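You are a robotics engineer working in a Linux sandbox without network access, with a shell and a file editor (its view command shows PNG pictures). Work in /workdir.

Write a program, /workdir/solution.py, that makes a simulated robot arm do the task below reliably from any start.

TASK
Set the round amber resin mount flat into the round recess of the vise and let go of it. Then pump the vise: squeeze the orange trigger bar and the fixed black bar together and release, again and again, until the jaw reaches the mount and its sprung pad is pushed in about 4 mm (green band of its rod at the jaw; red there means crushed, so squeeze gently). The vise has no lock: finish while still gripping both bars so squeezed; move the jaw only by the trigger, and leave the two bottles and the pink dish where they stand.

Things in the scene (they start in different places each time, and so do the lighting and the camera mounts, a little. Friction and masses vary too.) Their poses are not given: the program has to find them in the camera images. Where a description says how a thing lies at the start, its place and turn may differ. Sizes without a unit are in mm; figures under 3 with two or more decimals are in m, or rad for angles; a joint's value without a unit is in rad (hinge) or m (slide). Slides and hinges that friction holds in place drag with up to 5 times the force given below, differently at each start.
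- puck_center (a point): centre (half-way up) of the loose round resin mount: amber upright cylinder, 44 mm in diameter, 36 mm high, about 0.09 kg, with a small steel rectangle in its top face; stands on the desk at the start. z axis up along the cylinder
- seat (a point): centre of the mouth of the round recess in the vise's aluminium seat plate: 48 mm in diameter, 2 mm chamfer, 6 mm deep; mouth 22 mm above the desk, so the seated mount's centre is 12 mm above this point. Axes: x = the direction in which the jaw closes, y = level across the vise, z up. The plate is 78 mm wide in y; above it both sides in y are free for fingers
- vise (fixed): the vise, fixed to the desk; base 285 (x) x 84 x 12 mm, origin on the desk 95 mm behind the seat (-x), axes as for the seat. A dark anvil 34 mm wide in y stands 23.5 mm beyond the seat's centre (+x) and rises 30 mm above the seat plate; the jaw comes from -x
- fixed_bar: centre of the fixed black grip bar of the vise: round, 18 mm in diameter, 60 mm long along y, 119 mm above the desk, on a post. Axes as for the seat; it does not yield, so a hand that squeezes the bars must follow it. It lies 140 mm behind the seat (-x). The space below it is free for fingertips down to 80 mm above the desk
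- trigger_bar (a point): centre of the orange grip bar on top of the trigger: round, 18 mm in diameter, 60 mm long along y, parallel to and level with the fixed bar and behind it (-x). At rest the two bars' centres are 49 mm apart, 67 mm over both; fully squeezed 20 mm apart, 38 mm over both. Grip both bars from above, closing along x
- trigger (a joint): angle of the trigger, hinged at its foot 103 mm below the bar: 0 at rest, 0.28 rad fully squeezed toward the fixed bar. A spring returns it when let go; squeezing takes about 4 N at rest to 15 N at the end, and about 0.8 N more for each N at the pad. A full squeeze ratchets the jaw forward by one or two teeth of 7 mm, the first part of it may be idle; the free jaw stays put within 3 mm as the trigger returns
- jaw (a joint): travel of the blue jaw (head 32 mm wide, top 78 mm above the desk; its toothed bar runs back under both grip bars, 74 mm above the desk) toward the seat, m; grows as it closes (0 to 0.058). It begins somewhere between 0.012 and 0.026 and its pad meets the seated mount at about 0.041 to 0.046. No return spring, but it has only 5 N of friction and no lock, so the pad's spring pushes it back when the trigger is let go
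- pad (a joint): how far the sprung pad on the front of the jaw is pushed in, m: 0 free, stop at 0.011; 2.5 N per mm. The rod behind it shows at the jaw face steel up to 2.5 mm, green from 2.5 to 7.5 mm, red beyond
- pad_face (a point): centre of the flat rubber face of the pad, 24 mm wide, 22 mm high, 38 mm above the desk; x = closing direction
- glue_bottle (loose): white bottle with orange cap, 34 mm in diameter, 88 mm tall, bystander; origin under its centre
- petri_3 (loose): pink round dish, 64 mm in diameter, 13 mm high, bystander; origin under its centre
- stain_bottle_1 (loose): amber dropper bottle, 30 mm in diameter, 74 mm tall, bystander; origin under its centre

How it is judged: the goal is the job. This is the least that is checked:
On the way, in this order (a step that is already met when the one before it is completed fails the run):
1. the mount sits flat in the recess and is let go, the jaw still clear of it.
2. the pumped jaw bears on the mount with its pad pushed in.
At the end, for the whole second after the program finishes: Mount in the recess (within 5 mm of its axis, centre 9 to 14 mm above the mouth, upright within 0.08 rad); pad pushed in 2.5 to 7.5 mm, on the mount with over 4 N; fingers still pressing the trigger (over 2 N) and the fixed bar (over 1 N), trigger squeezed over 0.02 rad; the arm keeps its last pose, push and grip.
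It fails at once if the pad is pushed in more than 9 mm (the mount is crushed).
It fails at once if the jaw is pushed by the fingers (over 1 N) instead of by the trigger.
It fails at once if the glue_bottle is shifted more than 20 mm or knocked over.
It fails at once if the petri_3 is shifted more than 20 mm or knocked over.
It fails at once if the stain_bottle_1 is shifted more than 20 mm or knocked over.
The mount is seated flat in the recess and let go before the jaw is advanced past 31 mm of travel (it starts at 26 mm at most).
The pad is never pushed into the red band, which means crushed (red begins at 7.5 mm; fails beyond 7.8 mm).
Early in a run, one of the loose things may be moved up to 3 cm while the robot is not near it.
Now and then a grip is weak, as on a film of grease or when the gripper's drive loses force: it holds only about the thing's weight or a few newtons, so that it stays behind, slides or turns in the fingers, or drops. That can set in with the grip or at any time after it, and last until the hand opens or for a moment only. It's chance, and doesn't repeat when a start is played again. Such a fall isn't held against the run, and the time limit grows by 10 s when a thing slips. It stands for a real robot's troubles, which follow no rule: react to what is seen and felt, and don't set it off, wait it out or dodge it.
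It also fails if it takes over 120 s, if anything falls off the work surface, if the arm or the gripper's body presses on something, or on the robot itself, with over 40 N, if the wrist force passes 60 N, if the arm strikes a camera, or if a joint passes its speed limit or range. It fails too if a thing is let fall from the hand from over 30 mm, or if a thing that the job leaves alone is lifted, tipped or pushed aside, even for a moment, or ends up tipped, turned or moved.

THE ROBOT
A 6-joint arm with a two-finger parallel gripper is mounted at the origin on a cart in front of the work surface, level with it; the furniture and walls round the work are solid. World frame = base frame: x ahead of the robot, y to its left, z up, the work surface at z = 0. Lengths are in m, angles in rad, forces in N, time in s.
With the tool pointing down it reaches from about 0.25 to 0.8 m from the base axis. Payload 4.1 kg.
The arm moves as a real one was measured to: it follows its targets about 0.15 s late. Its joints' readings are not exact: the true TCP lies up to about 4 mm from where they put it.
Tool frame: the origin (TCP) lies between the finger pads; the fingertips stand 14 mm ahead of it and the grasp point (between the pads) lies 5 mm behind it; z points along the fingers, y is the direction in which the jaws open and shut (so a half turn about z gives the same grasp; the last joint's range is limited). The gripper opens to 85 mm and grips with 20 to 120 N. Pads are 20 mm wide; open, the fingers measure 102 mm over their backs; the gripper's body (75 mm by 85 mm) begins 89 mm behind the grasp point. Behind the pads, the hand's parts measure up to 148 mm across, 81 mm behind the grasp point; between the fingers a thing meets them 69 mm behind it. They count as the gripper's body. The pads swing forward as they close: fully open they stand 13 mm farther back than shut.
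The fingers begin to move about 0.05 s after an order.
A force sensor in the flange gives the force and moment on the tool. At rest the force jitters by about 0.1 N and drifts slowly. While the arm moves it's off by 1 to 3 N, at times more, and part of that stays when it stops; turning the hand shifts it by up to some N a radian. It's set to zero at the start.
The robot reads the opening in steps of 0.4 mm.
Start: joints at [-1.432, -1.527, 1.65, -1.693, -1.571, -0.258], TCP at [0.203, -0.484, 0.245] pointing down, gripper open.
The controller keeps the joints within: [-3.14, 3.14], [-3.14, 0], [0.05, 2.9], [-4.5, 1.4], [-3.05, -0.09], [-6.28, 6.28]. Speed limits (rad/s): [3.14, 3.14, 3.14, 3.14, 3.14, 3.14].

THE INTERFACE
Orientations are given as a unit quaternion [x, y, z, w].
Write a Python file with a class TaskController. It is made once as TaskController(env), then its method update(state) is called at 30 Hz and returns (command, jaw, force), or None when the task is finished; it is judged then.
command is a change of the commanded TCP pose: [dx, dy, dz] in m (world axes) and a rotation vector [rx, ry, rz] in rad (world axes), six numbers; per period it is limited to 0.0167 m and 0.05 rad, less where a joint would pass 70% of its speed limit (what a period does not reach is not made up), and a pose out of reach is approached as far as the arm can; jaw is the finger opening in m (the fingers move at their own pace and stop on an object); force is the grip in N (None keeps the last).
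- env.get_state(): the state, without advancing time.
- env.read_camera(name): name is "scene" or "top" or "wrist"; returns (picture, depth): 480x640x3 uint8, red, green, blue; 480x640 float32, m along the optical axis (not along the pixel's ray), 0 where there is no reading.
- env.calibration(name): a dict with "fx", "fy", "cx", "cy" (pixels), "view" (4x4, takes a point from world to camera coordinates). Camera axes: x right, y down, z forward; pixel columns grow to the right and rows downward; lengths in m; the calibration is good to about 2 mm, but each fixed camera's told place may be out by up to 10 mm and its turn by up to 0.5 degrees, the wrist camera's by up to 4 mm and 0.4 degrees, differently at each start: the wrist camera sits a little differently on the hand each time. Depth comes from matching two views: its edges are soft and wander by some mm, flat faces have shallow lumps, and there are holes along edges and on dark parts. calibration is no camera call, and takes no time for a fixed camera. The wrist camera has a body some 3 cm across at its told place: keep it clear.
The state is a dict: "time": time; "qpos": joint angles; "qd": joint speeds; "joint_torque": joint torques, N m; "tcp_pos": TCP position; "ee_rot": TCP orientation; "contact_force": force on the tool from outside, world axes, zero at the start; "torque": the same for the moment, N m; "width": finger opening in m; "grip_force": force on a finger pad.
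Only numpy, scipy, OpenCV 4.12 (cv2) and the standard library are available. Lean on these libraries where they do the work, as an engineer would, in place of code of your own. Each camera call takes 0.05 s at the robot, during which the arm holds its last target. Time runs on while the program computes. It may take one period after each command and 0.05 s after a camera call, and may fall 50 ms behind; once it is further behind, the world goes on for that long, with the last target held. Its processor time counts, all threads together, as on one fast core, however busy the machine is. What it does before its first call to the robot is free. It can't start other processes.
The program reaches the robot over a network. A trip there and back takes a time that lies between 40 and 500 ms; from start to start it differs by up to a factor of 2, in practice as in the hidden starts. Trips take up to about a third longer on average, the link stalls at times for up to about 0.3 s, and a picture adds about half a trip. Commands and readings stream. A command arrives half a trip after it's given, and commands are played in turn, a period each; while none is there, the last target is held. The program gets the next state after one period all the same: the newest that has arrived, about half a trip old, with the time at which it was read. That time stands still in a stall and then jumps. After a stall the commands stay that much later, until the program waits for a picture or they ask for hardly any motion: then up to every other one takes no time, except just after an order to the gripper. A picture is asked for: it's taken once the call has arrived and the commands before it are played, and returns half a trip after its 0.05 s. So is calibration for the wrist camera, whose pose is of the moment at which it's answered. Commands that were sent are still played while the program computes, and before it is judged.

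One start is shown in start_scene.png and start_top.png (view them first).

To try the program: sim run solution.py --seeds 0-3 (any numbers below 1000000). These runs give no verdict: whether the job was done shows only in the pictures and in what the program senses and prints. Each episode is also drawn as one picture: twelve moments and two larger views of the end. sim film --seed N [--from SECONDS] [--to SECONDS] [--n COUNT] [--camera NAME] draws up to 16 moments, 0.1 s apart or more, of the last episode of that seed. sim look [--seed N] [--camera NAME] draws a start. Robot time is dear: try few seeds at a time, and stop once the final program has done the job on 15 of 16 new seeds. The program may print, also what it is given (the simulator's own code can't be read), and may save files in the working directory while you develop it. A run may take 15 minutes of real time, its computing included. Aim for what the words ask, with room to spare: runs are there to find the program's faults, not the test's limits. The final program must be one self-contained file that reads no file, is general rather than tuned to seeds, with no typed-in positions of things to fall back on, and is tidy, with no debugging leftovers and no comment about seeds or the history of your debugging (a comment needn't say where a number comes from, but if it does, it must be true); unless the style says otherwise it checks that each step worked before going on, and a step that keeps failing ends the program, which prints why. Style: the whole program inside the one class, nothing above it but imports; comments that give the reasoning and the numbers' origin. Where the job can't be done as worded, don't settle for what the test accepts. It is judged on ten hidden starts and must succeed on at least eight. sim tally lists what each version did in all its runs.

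```bash
cd /workdir; ls -la; sim --help; sim run --help; nproc
```

View /workdir/start_scene.png

View /workdir/start_top.png

```text
total 808
drwxr-xr-x  3 agent agent   4096 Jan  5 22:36 .
drwxr-xr-x 23 root  root    4096 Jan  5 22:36 ..
drwxr-xr-x  2 agent agent   4096 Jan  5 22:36 pics
-rw-r--r--  1 agent agent 458606 Jan  1  1970 start_scene.png
-rw-r--r--  1 agent agent 352572 Jan  1  1970 start_top.png
usage: sim [-h] {run,look,film,tally} ...

positional arguments:
  {run,look,film,tally}

options:
  -h, --help            show this help message and exit
usage: sim run [-h] [--seeds SEEDS] [--film] program

positional arguments:
  program

options:
  -h, --help     show this help message and exit
  --seeds SEEDS
  --film
4
```

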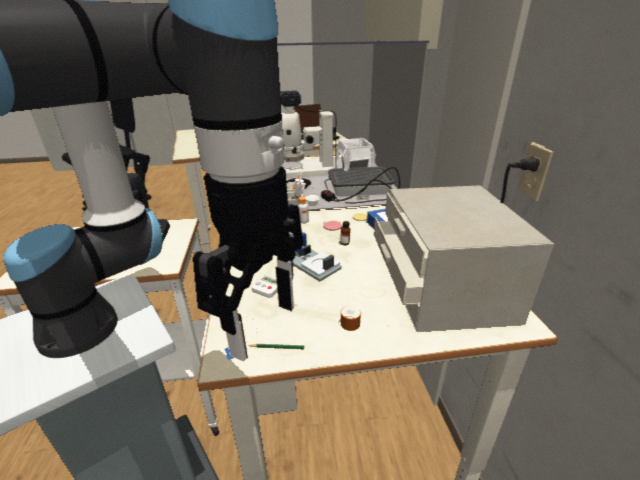

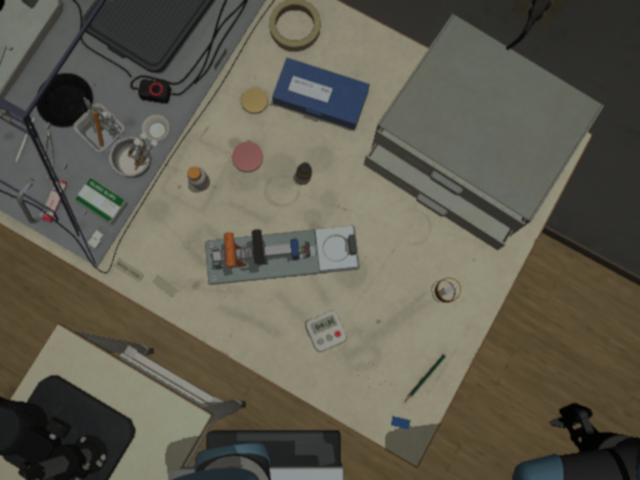

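```bash
cd /workdir; sim look --help; sim film --help; for s in 1 2 3 4 5 6; do sim look --seed $s --camera top; done; sim look --seed 1 --camera wrist; ls pics; which python python3; python3 -c "import cv2,scipy,numpy;print(cv2.__version__,scipy.__version__,numpy.__version__)"; python3 -c "import matplotlib"
```

```text
usage: sim look [-h] [--seed SEED] [--camera CAMERA]

options:
  -h, --help       show this help message and exit
  --seed SEED
  --camera CAMERA
usage: sim film [-h] [--seed SEED] [--from START] [--to STOP] [--n N]
                [--camera CAMERA]

options:
  -h, --help       show this help message and exit
  --seed SEED
  --from START
  --to STOP
  --n N
  --camera CAMERA
picture: /workdir/pics/look_1.png
picture: /workdir/pics/look_2.png
picture: /workdir/pics/look_3.png
picture: /workdir/pics/look_4.png
picture: /workdir/pics/look_5.png
picture: /workdir/pics/look_6.png
picture: /workdir/pics/look_7.png
look_1.png
look_2.png
look_3.png
look_4.png
look_5.png
look_6.png
look_7.png
/bin/python
/bin/python3
4.12.0 1.16.1 2.3.5
Traceback (most recent call last):
  File "<string>", line 1, in <module>
    import matplotlib
ModuleNotFoundError: No module named 'matplotlib'
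```

```bash
cd /workdir; python3 -c "
import cv2,numpy as np
I=[cv2.imread(f'pics/look_{i}.png') for i in range(1,8)]
print([i.shape for i in I])
cv2.imwrite('m.png',np.vstack([np.hstack(I[0:3]),np.hstack(I[3:6])]))"
```

View /workdir/m.png

View /workdir/pics/look_7.png

```text
[(480, 640, 3), (480, 640, 3), (480, 640, 3), (480, 640, 3), (480, 640, 3), (480, 640, 3), (480, 640, 3)]
```

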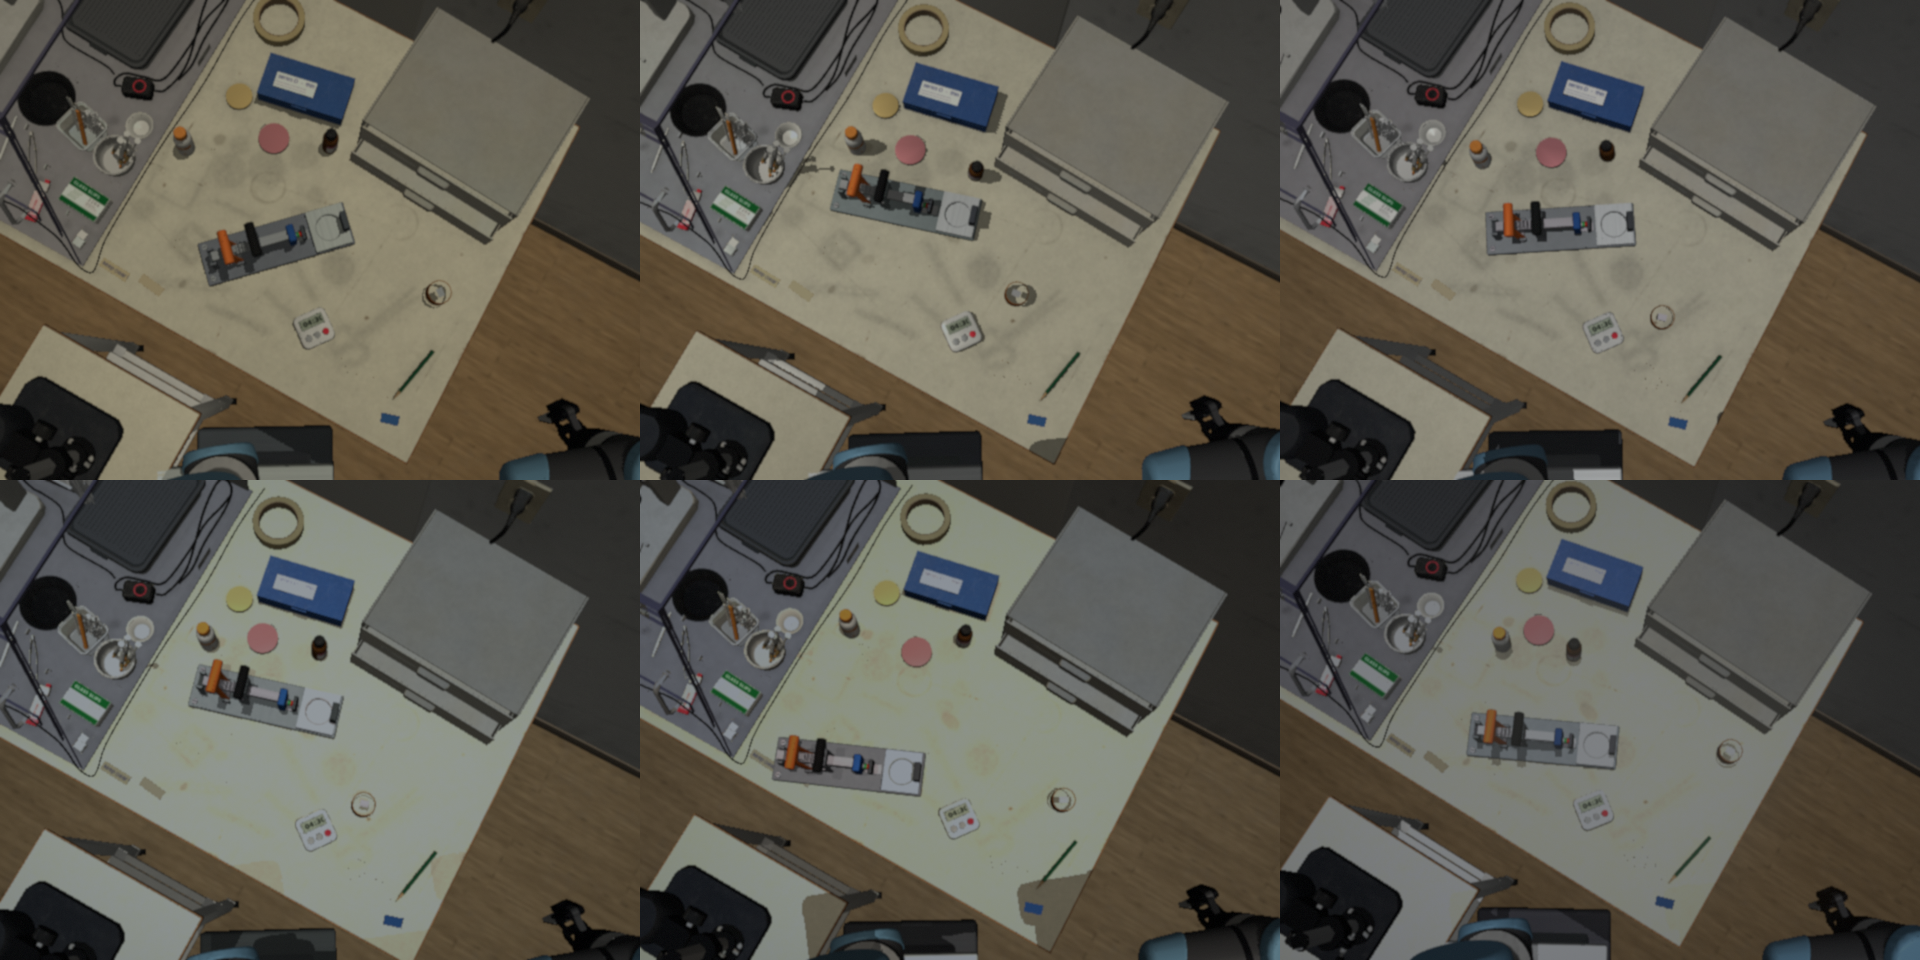

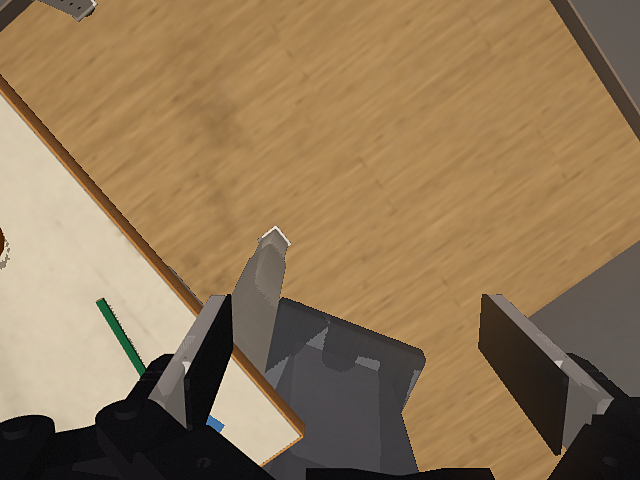

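```bash
cd /workdir; mkdir -p d; cat > g0.py <<'E'
import numpy as np, pickle, time, os
class TaskController:
    def __init__(s, env):
        s.env=env; s.n=0
    def update(s, st):
        e=s.env
        D={'st':st}
        for c in ('top','scene','wrist'):
            D[c]=(e.read_camera(c), e.calibration(c)); print(c, e.get_state()['time'])
        k=len(os.listdir('/workdir/d'))
        pickle.dump(D,open('/workdir/d/s%d_%d.pkl'%(k,os.getpid()),'wb'))
        np.set_printoptions(precision=4,suppress=True)
        print(st)
        for c in ('top','scene','wrist'):
            print(c,{k:v for k,v in D[c][1].items() if k!='view'}); print(np.linalg.inv(D[c][1]['view']))
        return None
E
time sim run g0.py --seeds 1-2; ls d pics
```

```text
seed 1: ran (3.16 s)
  peaks (forces smoothed over 0.04 s; joint_speed as a share of its limit): {'wrist_N': 0.04, 'joint_speed': 0.0}
  printed:
    top 0.35
    scene 0.7583
    wrist 1.6667
    {'time': 0.0, 'qpos': array([-1.4321, -1.5271,  1.6496, -1.6932, -1.5708, -0.2581]), 'qd': array([-0.0002,  0.0002, -0.0011,  0.0006,  0.0001,  0.0005]), 'joint_torque': array([  0.0096, -25.0583, -22.9698,  -2.5315,   0.005 ,   0.0092]), 'tcp_pos': array([ 0.2029, -0.4842,  0.2452]), 'ee_rot': array([ 0.8326, -0.5539, -0.    , -0.    ]), 'contact_force': array([0., 0., 0.]), 'torque': array([0.0123, 0.0082, 0.0046]), 'grip_force': 0.0, 'width': 0.08523900000000001}
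    top {'fx': 743.5627672451357, 'fy': 743.5627672451357, 'cx': 313.5120913856924, 'cy': 242.36688166123795}
    [[-0.0189 -0.9862  0.1645  0.3179]
     [-0.9998  0.0185 -0.004  -0.1144]
     [ 0.0009 -0.1646 -0.9864  1.3807]
     [ 0.      0.      0.      1.    ]]
    scene {'fx': 357.347019573119, 'fy': 357.347019573119, 'cx': 320.90073698085246, 'cy': 235.63741707610387}
    [[ 0.8012 -0.2962  0.52    0.0944]
     [-0.5985 -0.3916  0.6989 -0.7657]
     [-0.0033 -0.8711 -0.491   0.5486]
     [ 0.      0.      0.      1.    ]]
    wrist {'fx': 537.0547706963209, 'fy': 537.0547706963209, 'cx': 316.52220261046335, 'cy': 242.38318825894652}
    [[-0.9224 -0.3767 -0.0848  0.2429]
     [-0.3861  0.8998  0.203  -0.5396]
     [-0.0002  0.22   -0.9755  0.4211]
     [ 0.      0.      0.      1.    ]]
seed 2: ran (2.76 s)
  peaks (forces smoothed over 0.04 s; joint_speed as a share of its limit): {'wrist_N': 0.04, 'joint_speed': 0.0}
  printed:
    top 0.3
    scene 0.6833
    wrist 1.3417
    {'time': 0.0, 'qpos': array([-1.4321, -1.5271,  1.6496, -1.6932, -1.5708, -0.2581]), 'qd': array([-0.0002, -0.0002, -0.0002,  0.0009, -0.0002, -0.0005]), 'joint_torque': array([  0.0075, -25.0669, -22.975 ,  -2.5332,  -0.005 ,  -0.0071]), 'tcp_pos': array([ 0.2029, -0.4842,  0.2452]), 'ee_rot': array([ 0.8326, -0.5539, -0.    , -0.    ]), 'contact_force': array([0., 0., 0.]), 'torque': array([-0.0002,  0.0018,  0.0013]), 'grip_force': 0.0, 'width': 0.08523900000000001}
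    top {'fx': 743.5627672451357, 'fy': 743.5627672451357, 'cx': 313.5120913856924, 'cy': 242.36688166123795}
    [[-0.0296 -0.9822  0.1856  0.3076]
     [-0.9995  0.0308  0.0036 -0.1238]
     [-0.0093 -0.1854 -0.9826  1.414 ]
     [ 0.      0.      0.      1.    ]]
    scene {'fx': 357.347019573119, 'fy': 357.347019573119, 'cx': 320.90073698085246, 'cy': 235.63741707610387}
    [[ 0.8052 -0.2949  0.5145  0.0705]
     [-0.593  -0.4031  0.697  -0.7823]
     [ 0.0019 -0.8663 -0.4995  0.5544]
     [ 0.      0.      0.      1.    ]]
    wrist {'fx': 537.0547706963209, 'fy': 537.0547706963209, 'cx': 316.52220261046335, 'cy': 242.38318825894652}
    [[-0.9224 -0.3767 -0.0848  0.2429]
     [-0.3861  0.8998  0.203  -0.5396]
     [-0.0002  0.22   -0.9755  0.4211]
     [ 0.      0.      0.      1.    ]]
2 run
d:
s0_968.pkl
s1_969.pkl

pics:
look_1.png
look_2.png
look_3.png
look_4.png
look_5.png
look_6.png
look_7.png

real	0m5.452s
user	0m0.020s
sys	0m0.008s
```

```bash
cd /workdir; cat > u.py <<'E'
import numpy as np, pickle, cv2
np.set_printoptions(precision=4,suppress=True,linewidth=160)
def cloud(dep,cal):
    v,u=np.mgrid[:480,:640]
    P=np.stack([(u-cal['cx'])/cal['fx']*dep,(v-cal['cy'])/cal['fy']*dep,dep],-1)
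    T=np.linalg.inv(cal['view'])
    return P@T[:3,:3].T+T[:3,3]
def hcol(z,ok,lo=-.02,hi=.14):
    c=cv2.applyColorMap(np.clip((z-lo)/(hi-lo)*255,0,255).astype(np.uint8),cv2.COLORMAP_TURBO); c[~ok]=0; return c
E
python3 -c "
from u import *
import glob
from scipy.spatial.transform import Rotation as R
rows=[]
for f in sorted(glob.glob('d/s*')):
    D=pickle.load(open(f,'rb'))
    (im,dep),cal=D['top']; P=cloud(dep,cal)
    a=np.hstack([im[100:380,150:500,::-1],hcol(P[...,2],dep>0)[100:380,150:500]])
    rows.append(cv2.resize(a,None,fx=2.5,fy=2.5,interpolation=cv2.INTER_NEAREST))
    z=P[340:380,340:400,2];print(z.mean(),z.std())
    st=D['st'];T=np.eye(4);T[:3,:3]=R.from_quat(st['ee_rot']).as_matrix();T[:3,3]=st['tcp_pos']
    print(T,np.linalg.inv(T)@np.linalg.inv(D['wrist'][1]['view']))
    print(P[225,330],P[245,225],P[293,436],P[100,480],P[170,400],P[330,312])
cv2.imwrite('m.png',np.vstack(rows))"
```

View /workdir/m.png

```text
0.00389544354978329 0.08452143606169829
[[ 0.3865 -0.9223 -0.      0.2029]
 [-0.9223 -0.3865  0.0001 -0.4842]
 [-0.0001 -0.     -1.      0.2452]
 [ 0.      0.      0.      1.    ]] [[-0.0004 -0.9755 -0.2199  0.0665]
 [ 1.     -0.0003 -0.0002 -0.0155]
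 [ 0.0001 -0.2199  0.9755 -0.1759]
 [ 0.      0.      0.      1.    ]]
[ 0.578  -0.1514  0.0151] [0.5261 0.0323 0.1217] [ 0.4487 -0.3469 -0.0042] [ 0.7491 -0.4003  0.2013] [ 0.6659 -0.279   0.0734] [ 0.3834 -0.1142  0.0163]
0.012260959334919556 0.0860620459261761
[[ 0.3865 -0.9223 -0.      0.2029]
 [-0.9223 -0.3865  0.0001 -0.4842]
 [-0.0001 -0.     -1.      0.2452]
 [ 0.      0.      0.      1.    ]] [[-0.0004 -0.9755 -0.2199  0.0666]
 [ 1.     -0.0003 -0.0002 -0.0155]
 [ 0.0001 -0.2199  0.9755 -0.1759]
 [ 0.      0.      0.      1.    ]]
[ 0.6009 -0.151   0.0335] [0.5734 0.0519 0.0076] [ 0.4684 -0.3484  0.0057] [ 0.7713 -0.4094  0.2149] [ 0.6893 -0.2828  0.0868] [ 0.4043 -0.111   0.0239]
```

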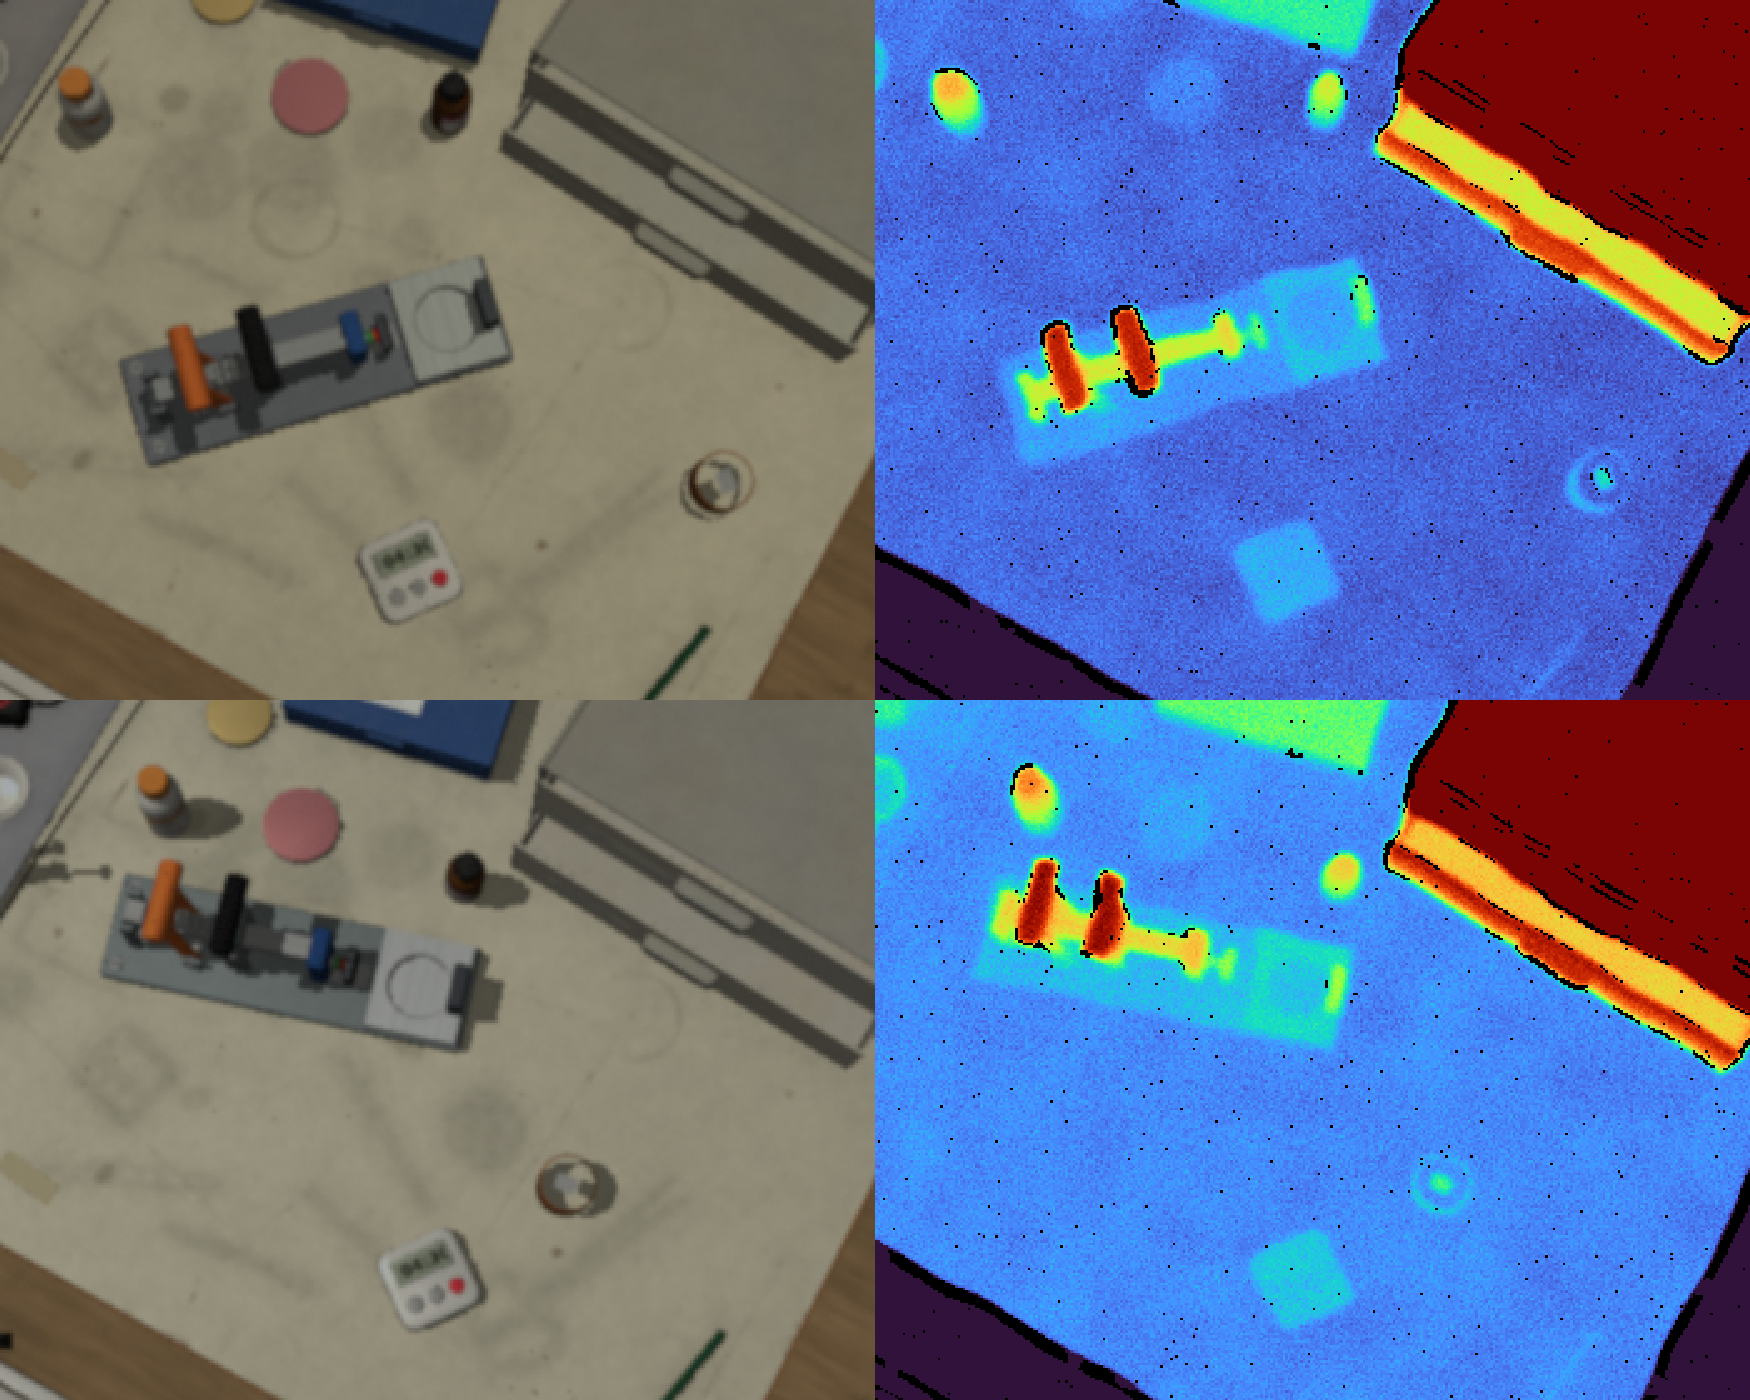

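```bash
cd /workdir; cat > g1.py <<'E'
import numpy as np, pickle, time, os, cv2
from scipy.spatial.transform import Rotation as R
class TaskController:
    def __init__(s, env):
        s.env=env; s.g=None; s.jaw=.085; s.force=20; s.shots=[]; s.log=[]
    def update(s, st):
        s.st=st
        if s.g is None:
            s.p=st['tcp_pos'].copy(); s.r=R.from_quat(st['ee_rot']); s.g=s.run()
        c=next(s.g,None)
        if c is None:
            pickle.dump((s.shots,s.log),open('/workdir/d/g1.pkl','wb')); return None
        s.log.append((st,s.p.copy(),s.jaw))
        return c,s.jaw,s.force
    def down(s,yaw): return R.from_euler('z',yaw)*R.from_euler('x',np.pi)
    def move(s,p,yaw,v=.25):
        p0,r0=s.p.copy(),s.r; rv=(s.down(yaw)*r0.inv()).as_rotvec(); d=np.array(p)-p0
        n=int(30*max(1.9*np.linalg.norm(d)/v,1.9*np.linalg.norm(rv)/1.3,.4))
        for i in range(1,n+1):
            t=i/n; a=t**3*(10-15*t+6*t*t); q=p0+a*d; r=R.from_rotvec(a*rv)*r0
            c=np.r_[q-s.p,(r*s.r.inv()).as_rotvec()]; s.p,s.r=q,r; yield c
    def wait(s,t):
        for i in range(int(t*30)): yield np.zeros(6)
    def shot(s,c):
        im=s.env.read_camera(c); cal=s.env.calibration(c); st=s.env.get_state(); s.shots.append((c,im,cal,st)); print(c,st['time'],st['tcp_pos']-s.p,st['contact_force'])
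    def run(s):
        s.shot('wrist')
        puck=np.array([.4487,-.3469]); seat=np.array([.574,-.150]); yaw=-np.pi/2+.28; ax=np.array([np.cos(yaw),np.sin(yaw)])
        for p,y in [((*puck,.22),yaw),((*puck,.12),yaw),((*puck,.07),yaw),((*puck,.2),yaw),((*(seat-.08*ax),.22),yaw),((*seat,.16),yaw),((*seat,.10),yaw),((*seat,.2),yaw),((*(seat-.10*ax),.2),yaw+np.pi/2),((*(seat-.165*ax),.17),yaw+np.pi/2),((*(seat-.165*ax),.17),yaw),((*(seat-.165*ax),.17),yaw-np.pi/2)]:
            yield from s.move(p,y); yield from s.wait(.5); s.shot('wrist')
        for j in (.06,.044,.0):
            s.jaw=j; yield from s.wait(1); s.shot('wrist')
E
time sim run g1.py --seeds 1; python3 -c "
from u import *
S,L=pickle.load(open('d/g1.pkl','rb'))
def pair(k):
    c,(im,dep),cal,st=S[k]; return np.vstack([im[...,::-1],hcol(cloud(dep,cal)[...,2],dep>0)])
cv2.imwrite('m.png',np.hstack([pair(k) for k in (1,2,3)]))
cv2.imwrite('m2.png',np.hstack([pair(k) for k in (5,6,7)]))
cv2.imwrite('m3.png',np.hstack([pair(k) for k in (9,10,14)]))
"
```

View /workdir/m.png

View /workdir/m2.png

View /workdir/m3.png

```text
seed 1: ran (39.51 s, 0.07 s of it while the program computed)
  peaks (forces smoothed over 0.04 s; joint_speed as a share of its limit): {'wrist_N': 1.45, 'joint_speed': 0.41}
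  printed:
    wrist 0.65 [ 6.24219538e-06 -6.58604482e-07  1.19596210e-05] [0.01211167 0.07764003 0.02281429]
    wrist 4.0667 [-3.44090526e-07  1.99135111e-06  7.01213127e-07] [0.01686342 0.65465242 0.11823096]
    wrist 6.1333 [7.52752579e-06 2.73412107e-06 5.64672321e-06] [-0.23830146  0.25730331  0.81012631]
    wrist 7.9083 [4.05299378e-07 1.05346719e-06 2.96799720e-06] [-0.11646331 -0.37002874  0.231594  ]
    wrist 10.2083 [2.32895737e-07 1.26923551e-06 5.00600849e-06] [-0.23461795  0.57609033  0.07643957]
    wrist 13.7333 [3.21658202e-07 9.73268226e-07 4.29607349e-06] [-0.05687999 -0.06534404  0.05890427]
    wrist 15.7667 [3.12571330e-06 1.31321632e-06 2.88304303e-06] [-0.13297674 -0.27829952  0.14269381]
    wrist 17.5 [1.72718426e-06 2.04741730e-06 3.90387163e-06] [-0.49161191  0.10351811  0.3101604 ]
    wrist 19.6417 [ 9.78221568e-07 -1.55113832e-06  6.53038610e-07] [ 2.37472759e-01 -1.06204857e+00 -5.29350930e-04]
    wrist 23.3 [-1.15047002e-06 -3.27274465e-06  2.50833457e-06] [1.14288794 4.9204497  0.38674544]
    wrist 25.1333 [2.41450750e-06 3.72960898e-06 5.15554914e-06] [ 0.79806378  5.20919012 -0.13944927]
    wrist 28.7333 [ 2.99260009e-06 -5.06600744e-08  9.62704537e-06] [ 0.37400095  0.43184662 -0.04891707]
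    wrist 32.375 [-2.77056220e-07  7.49936893e-07 -3.84178771e-06] [-4.95954868  1.0515584   0.1497443 ]
    wrist 34.1833 [-3.58636945e-07  7.69912473e-07  2.29261224e-06] [-4.95557538  0.84602258  0.28886694]
    wrist 36.0667 [-2.95098578e-06  5.04338549e-06  1.09267110e-06] [-5.41499311  0.9062501   0.25544424]
    wrist 37.975 [ 3.65235889e-06 -3.85092564e-06  7.96414266e-06] [-5.17621292  0.88459044  0.28435128]
seed 1 drawn, picture: /workdir/pics/film_3_1.png
1 run

real	0m47.994s
user	0m0.026s
sys	0m0.005s
```

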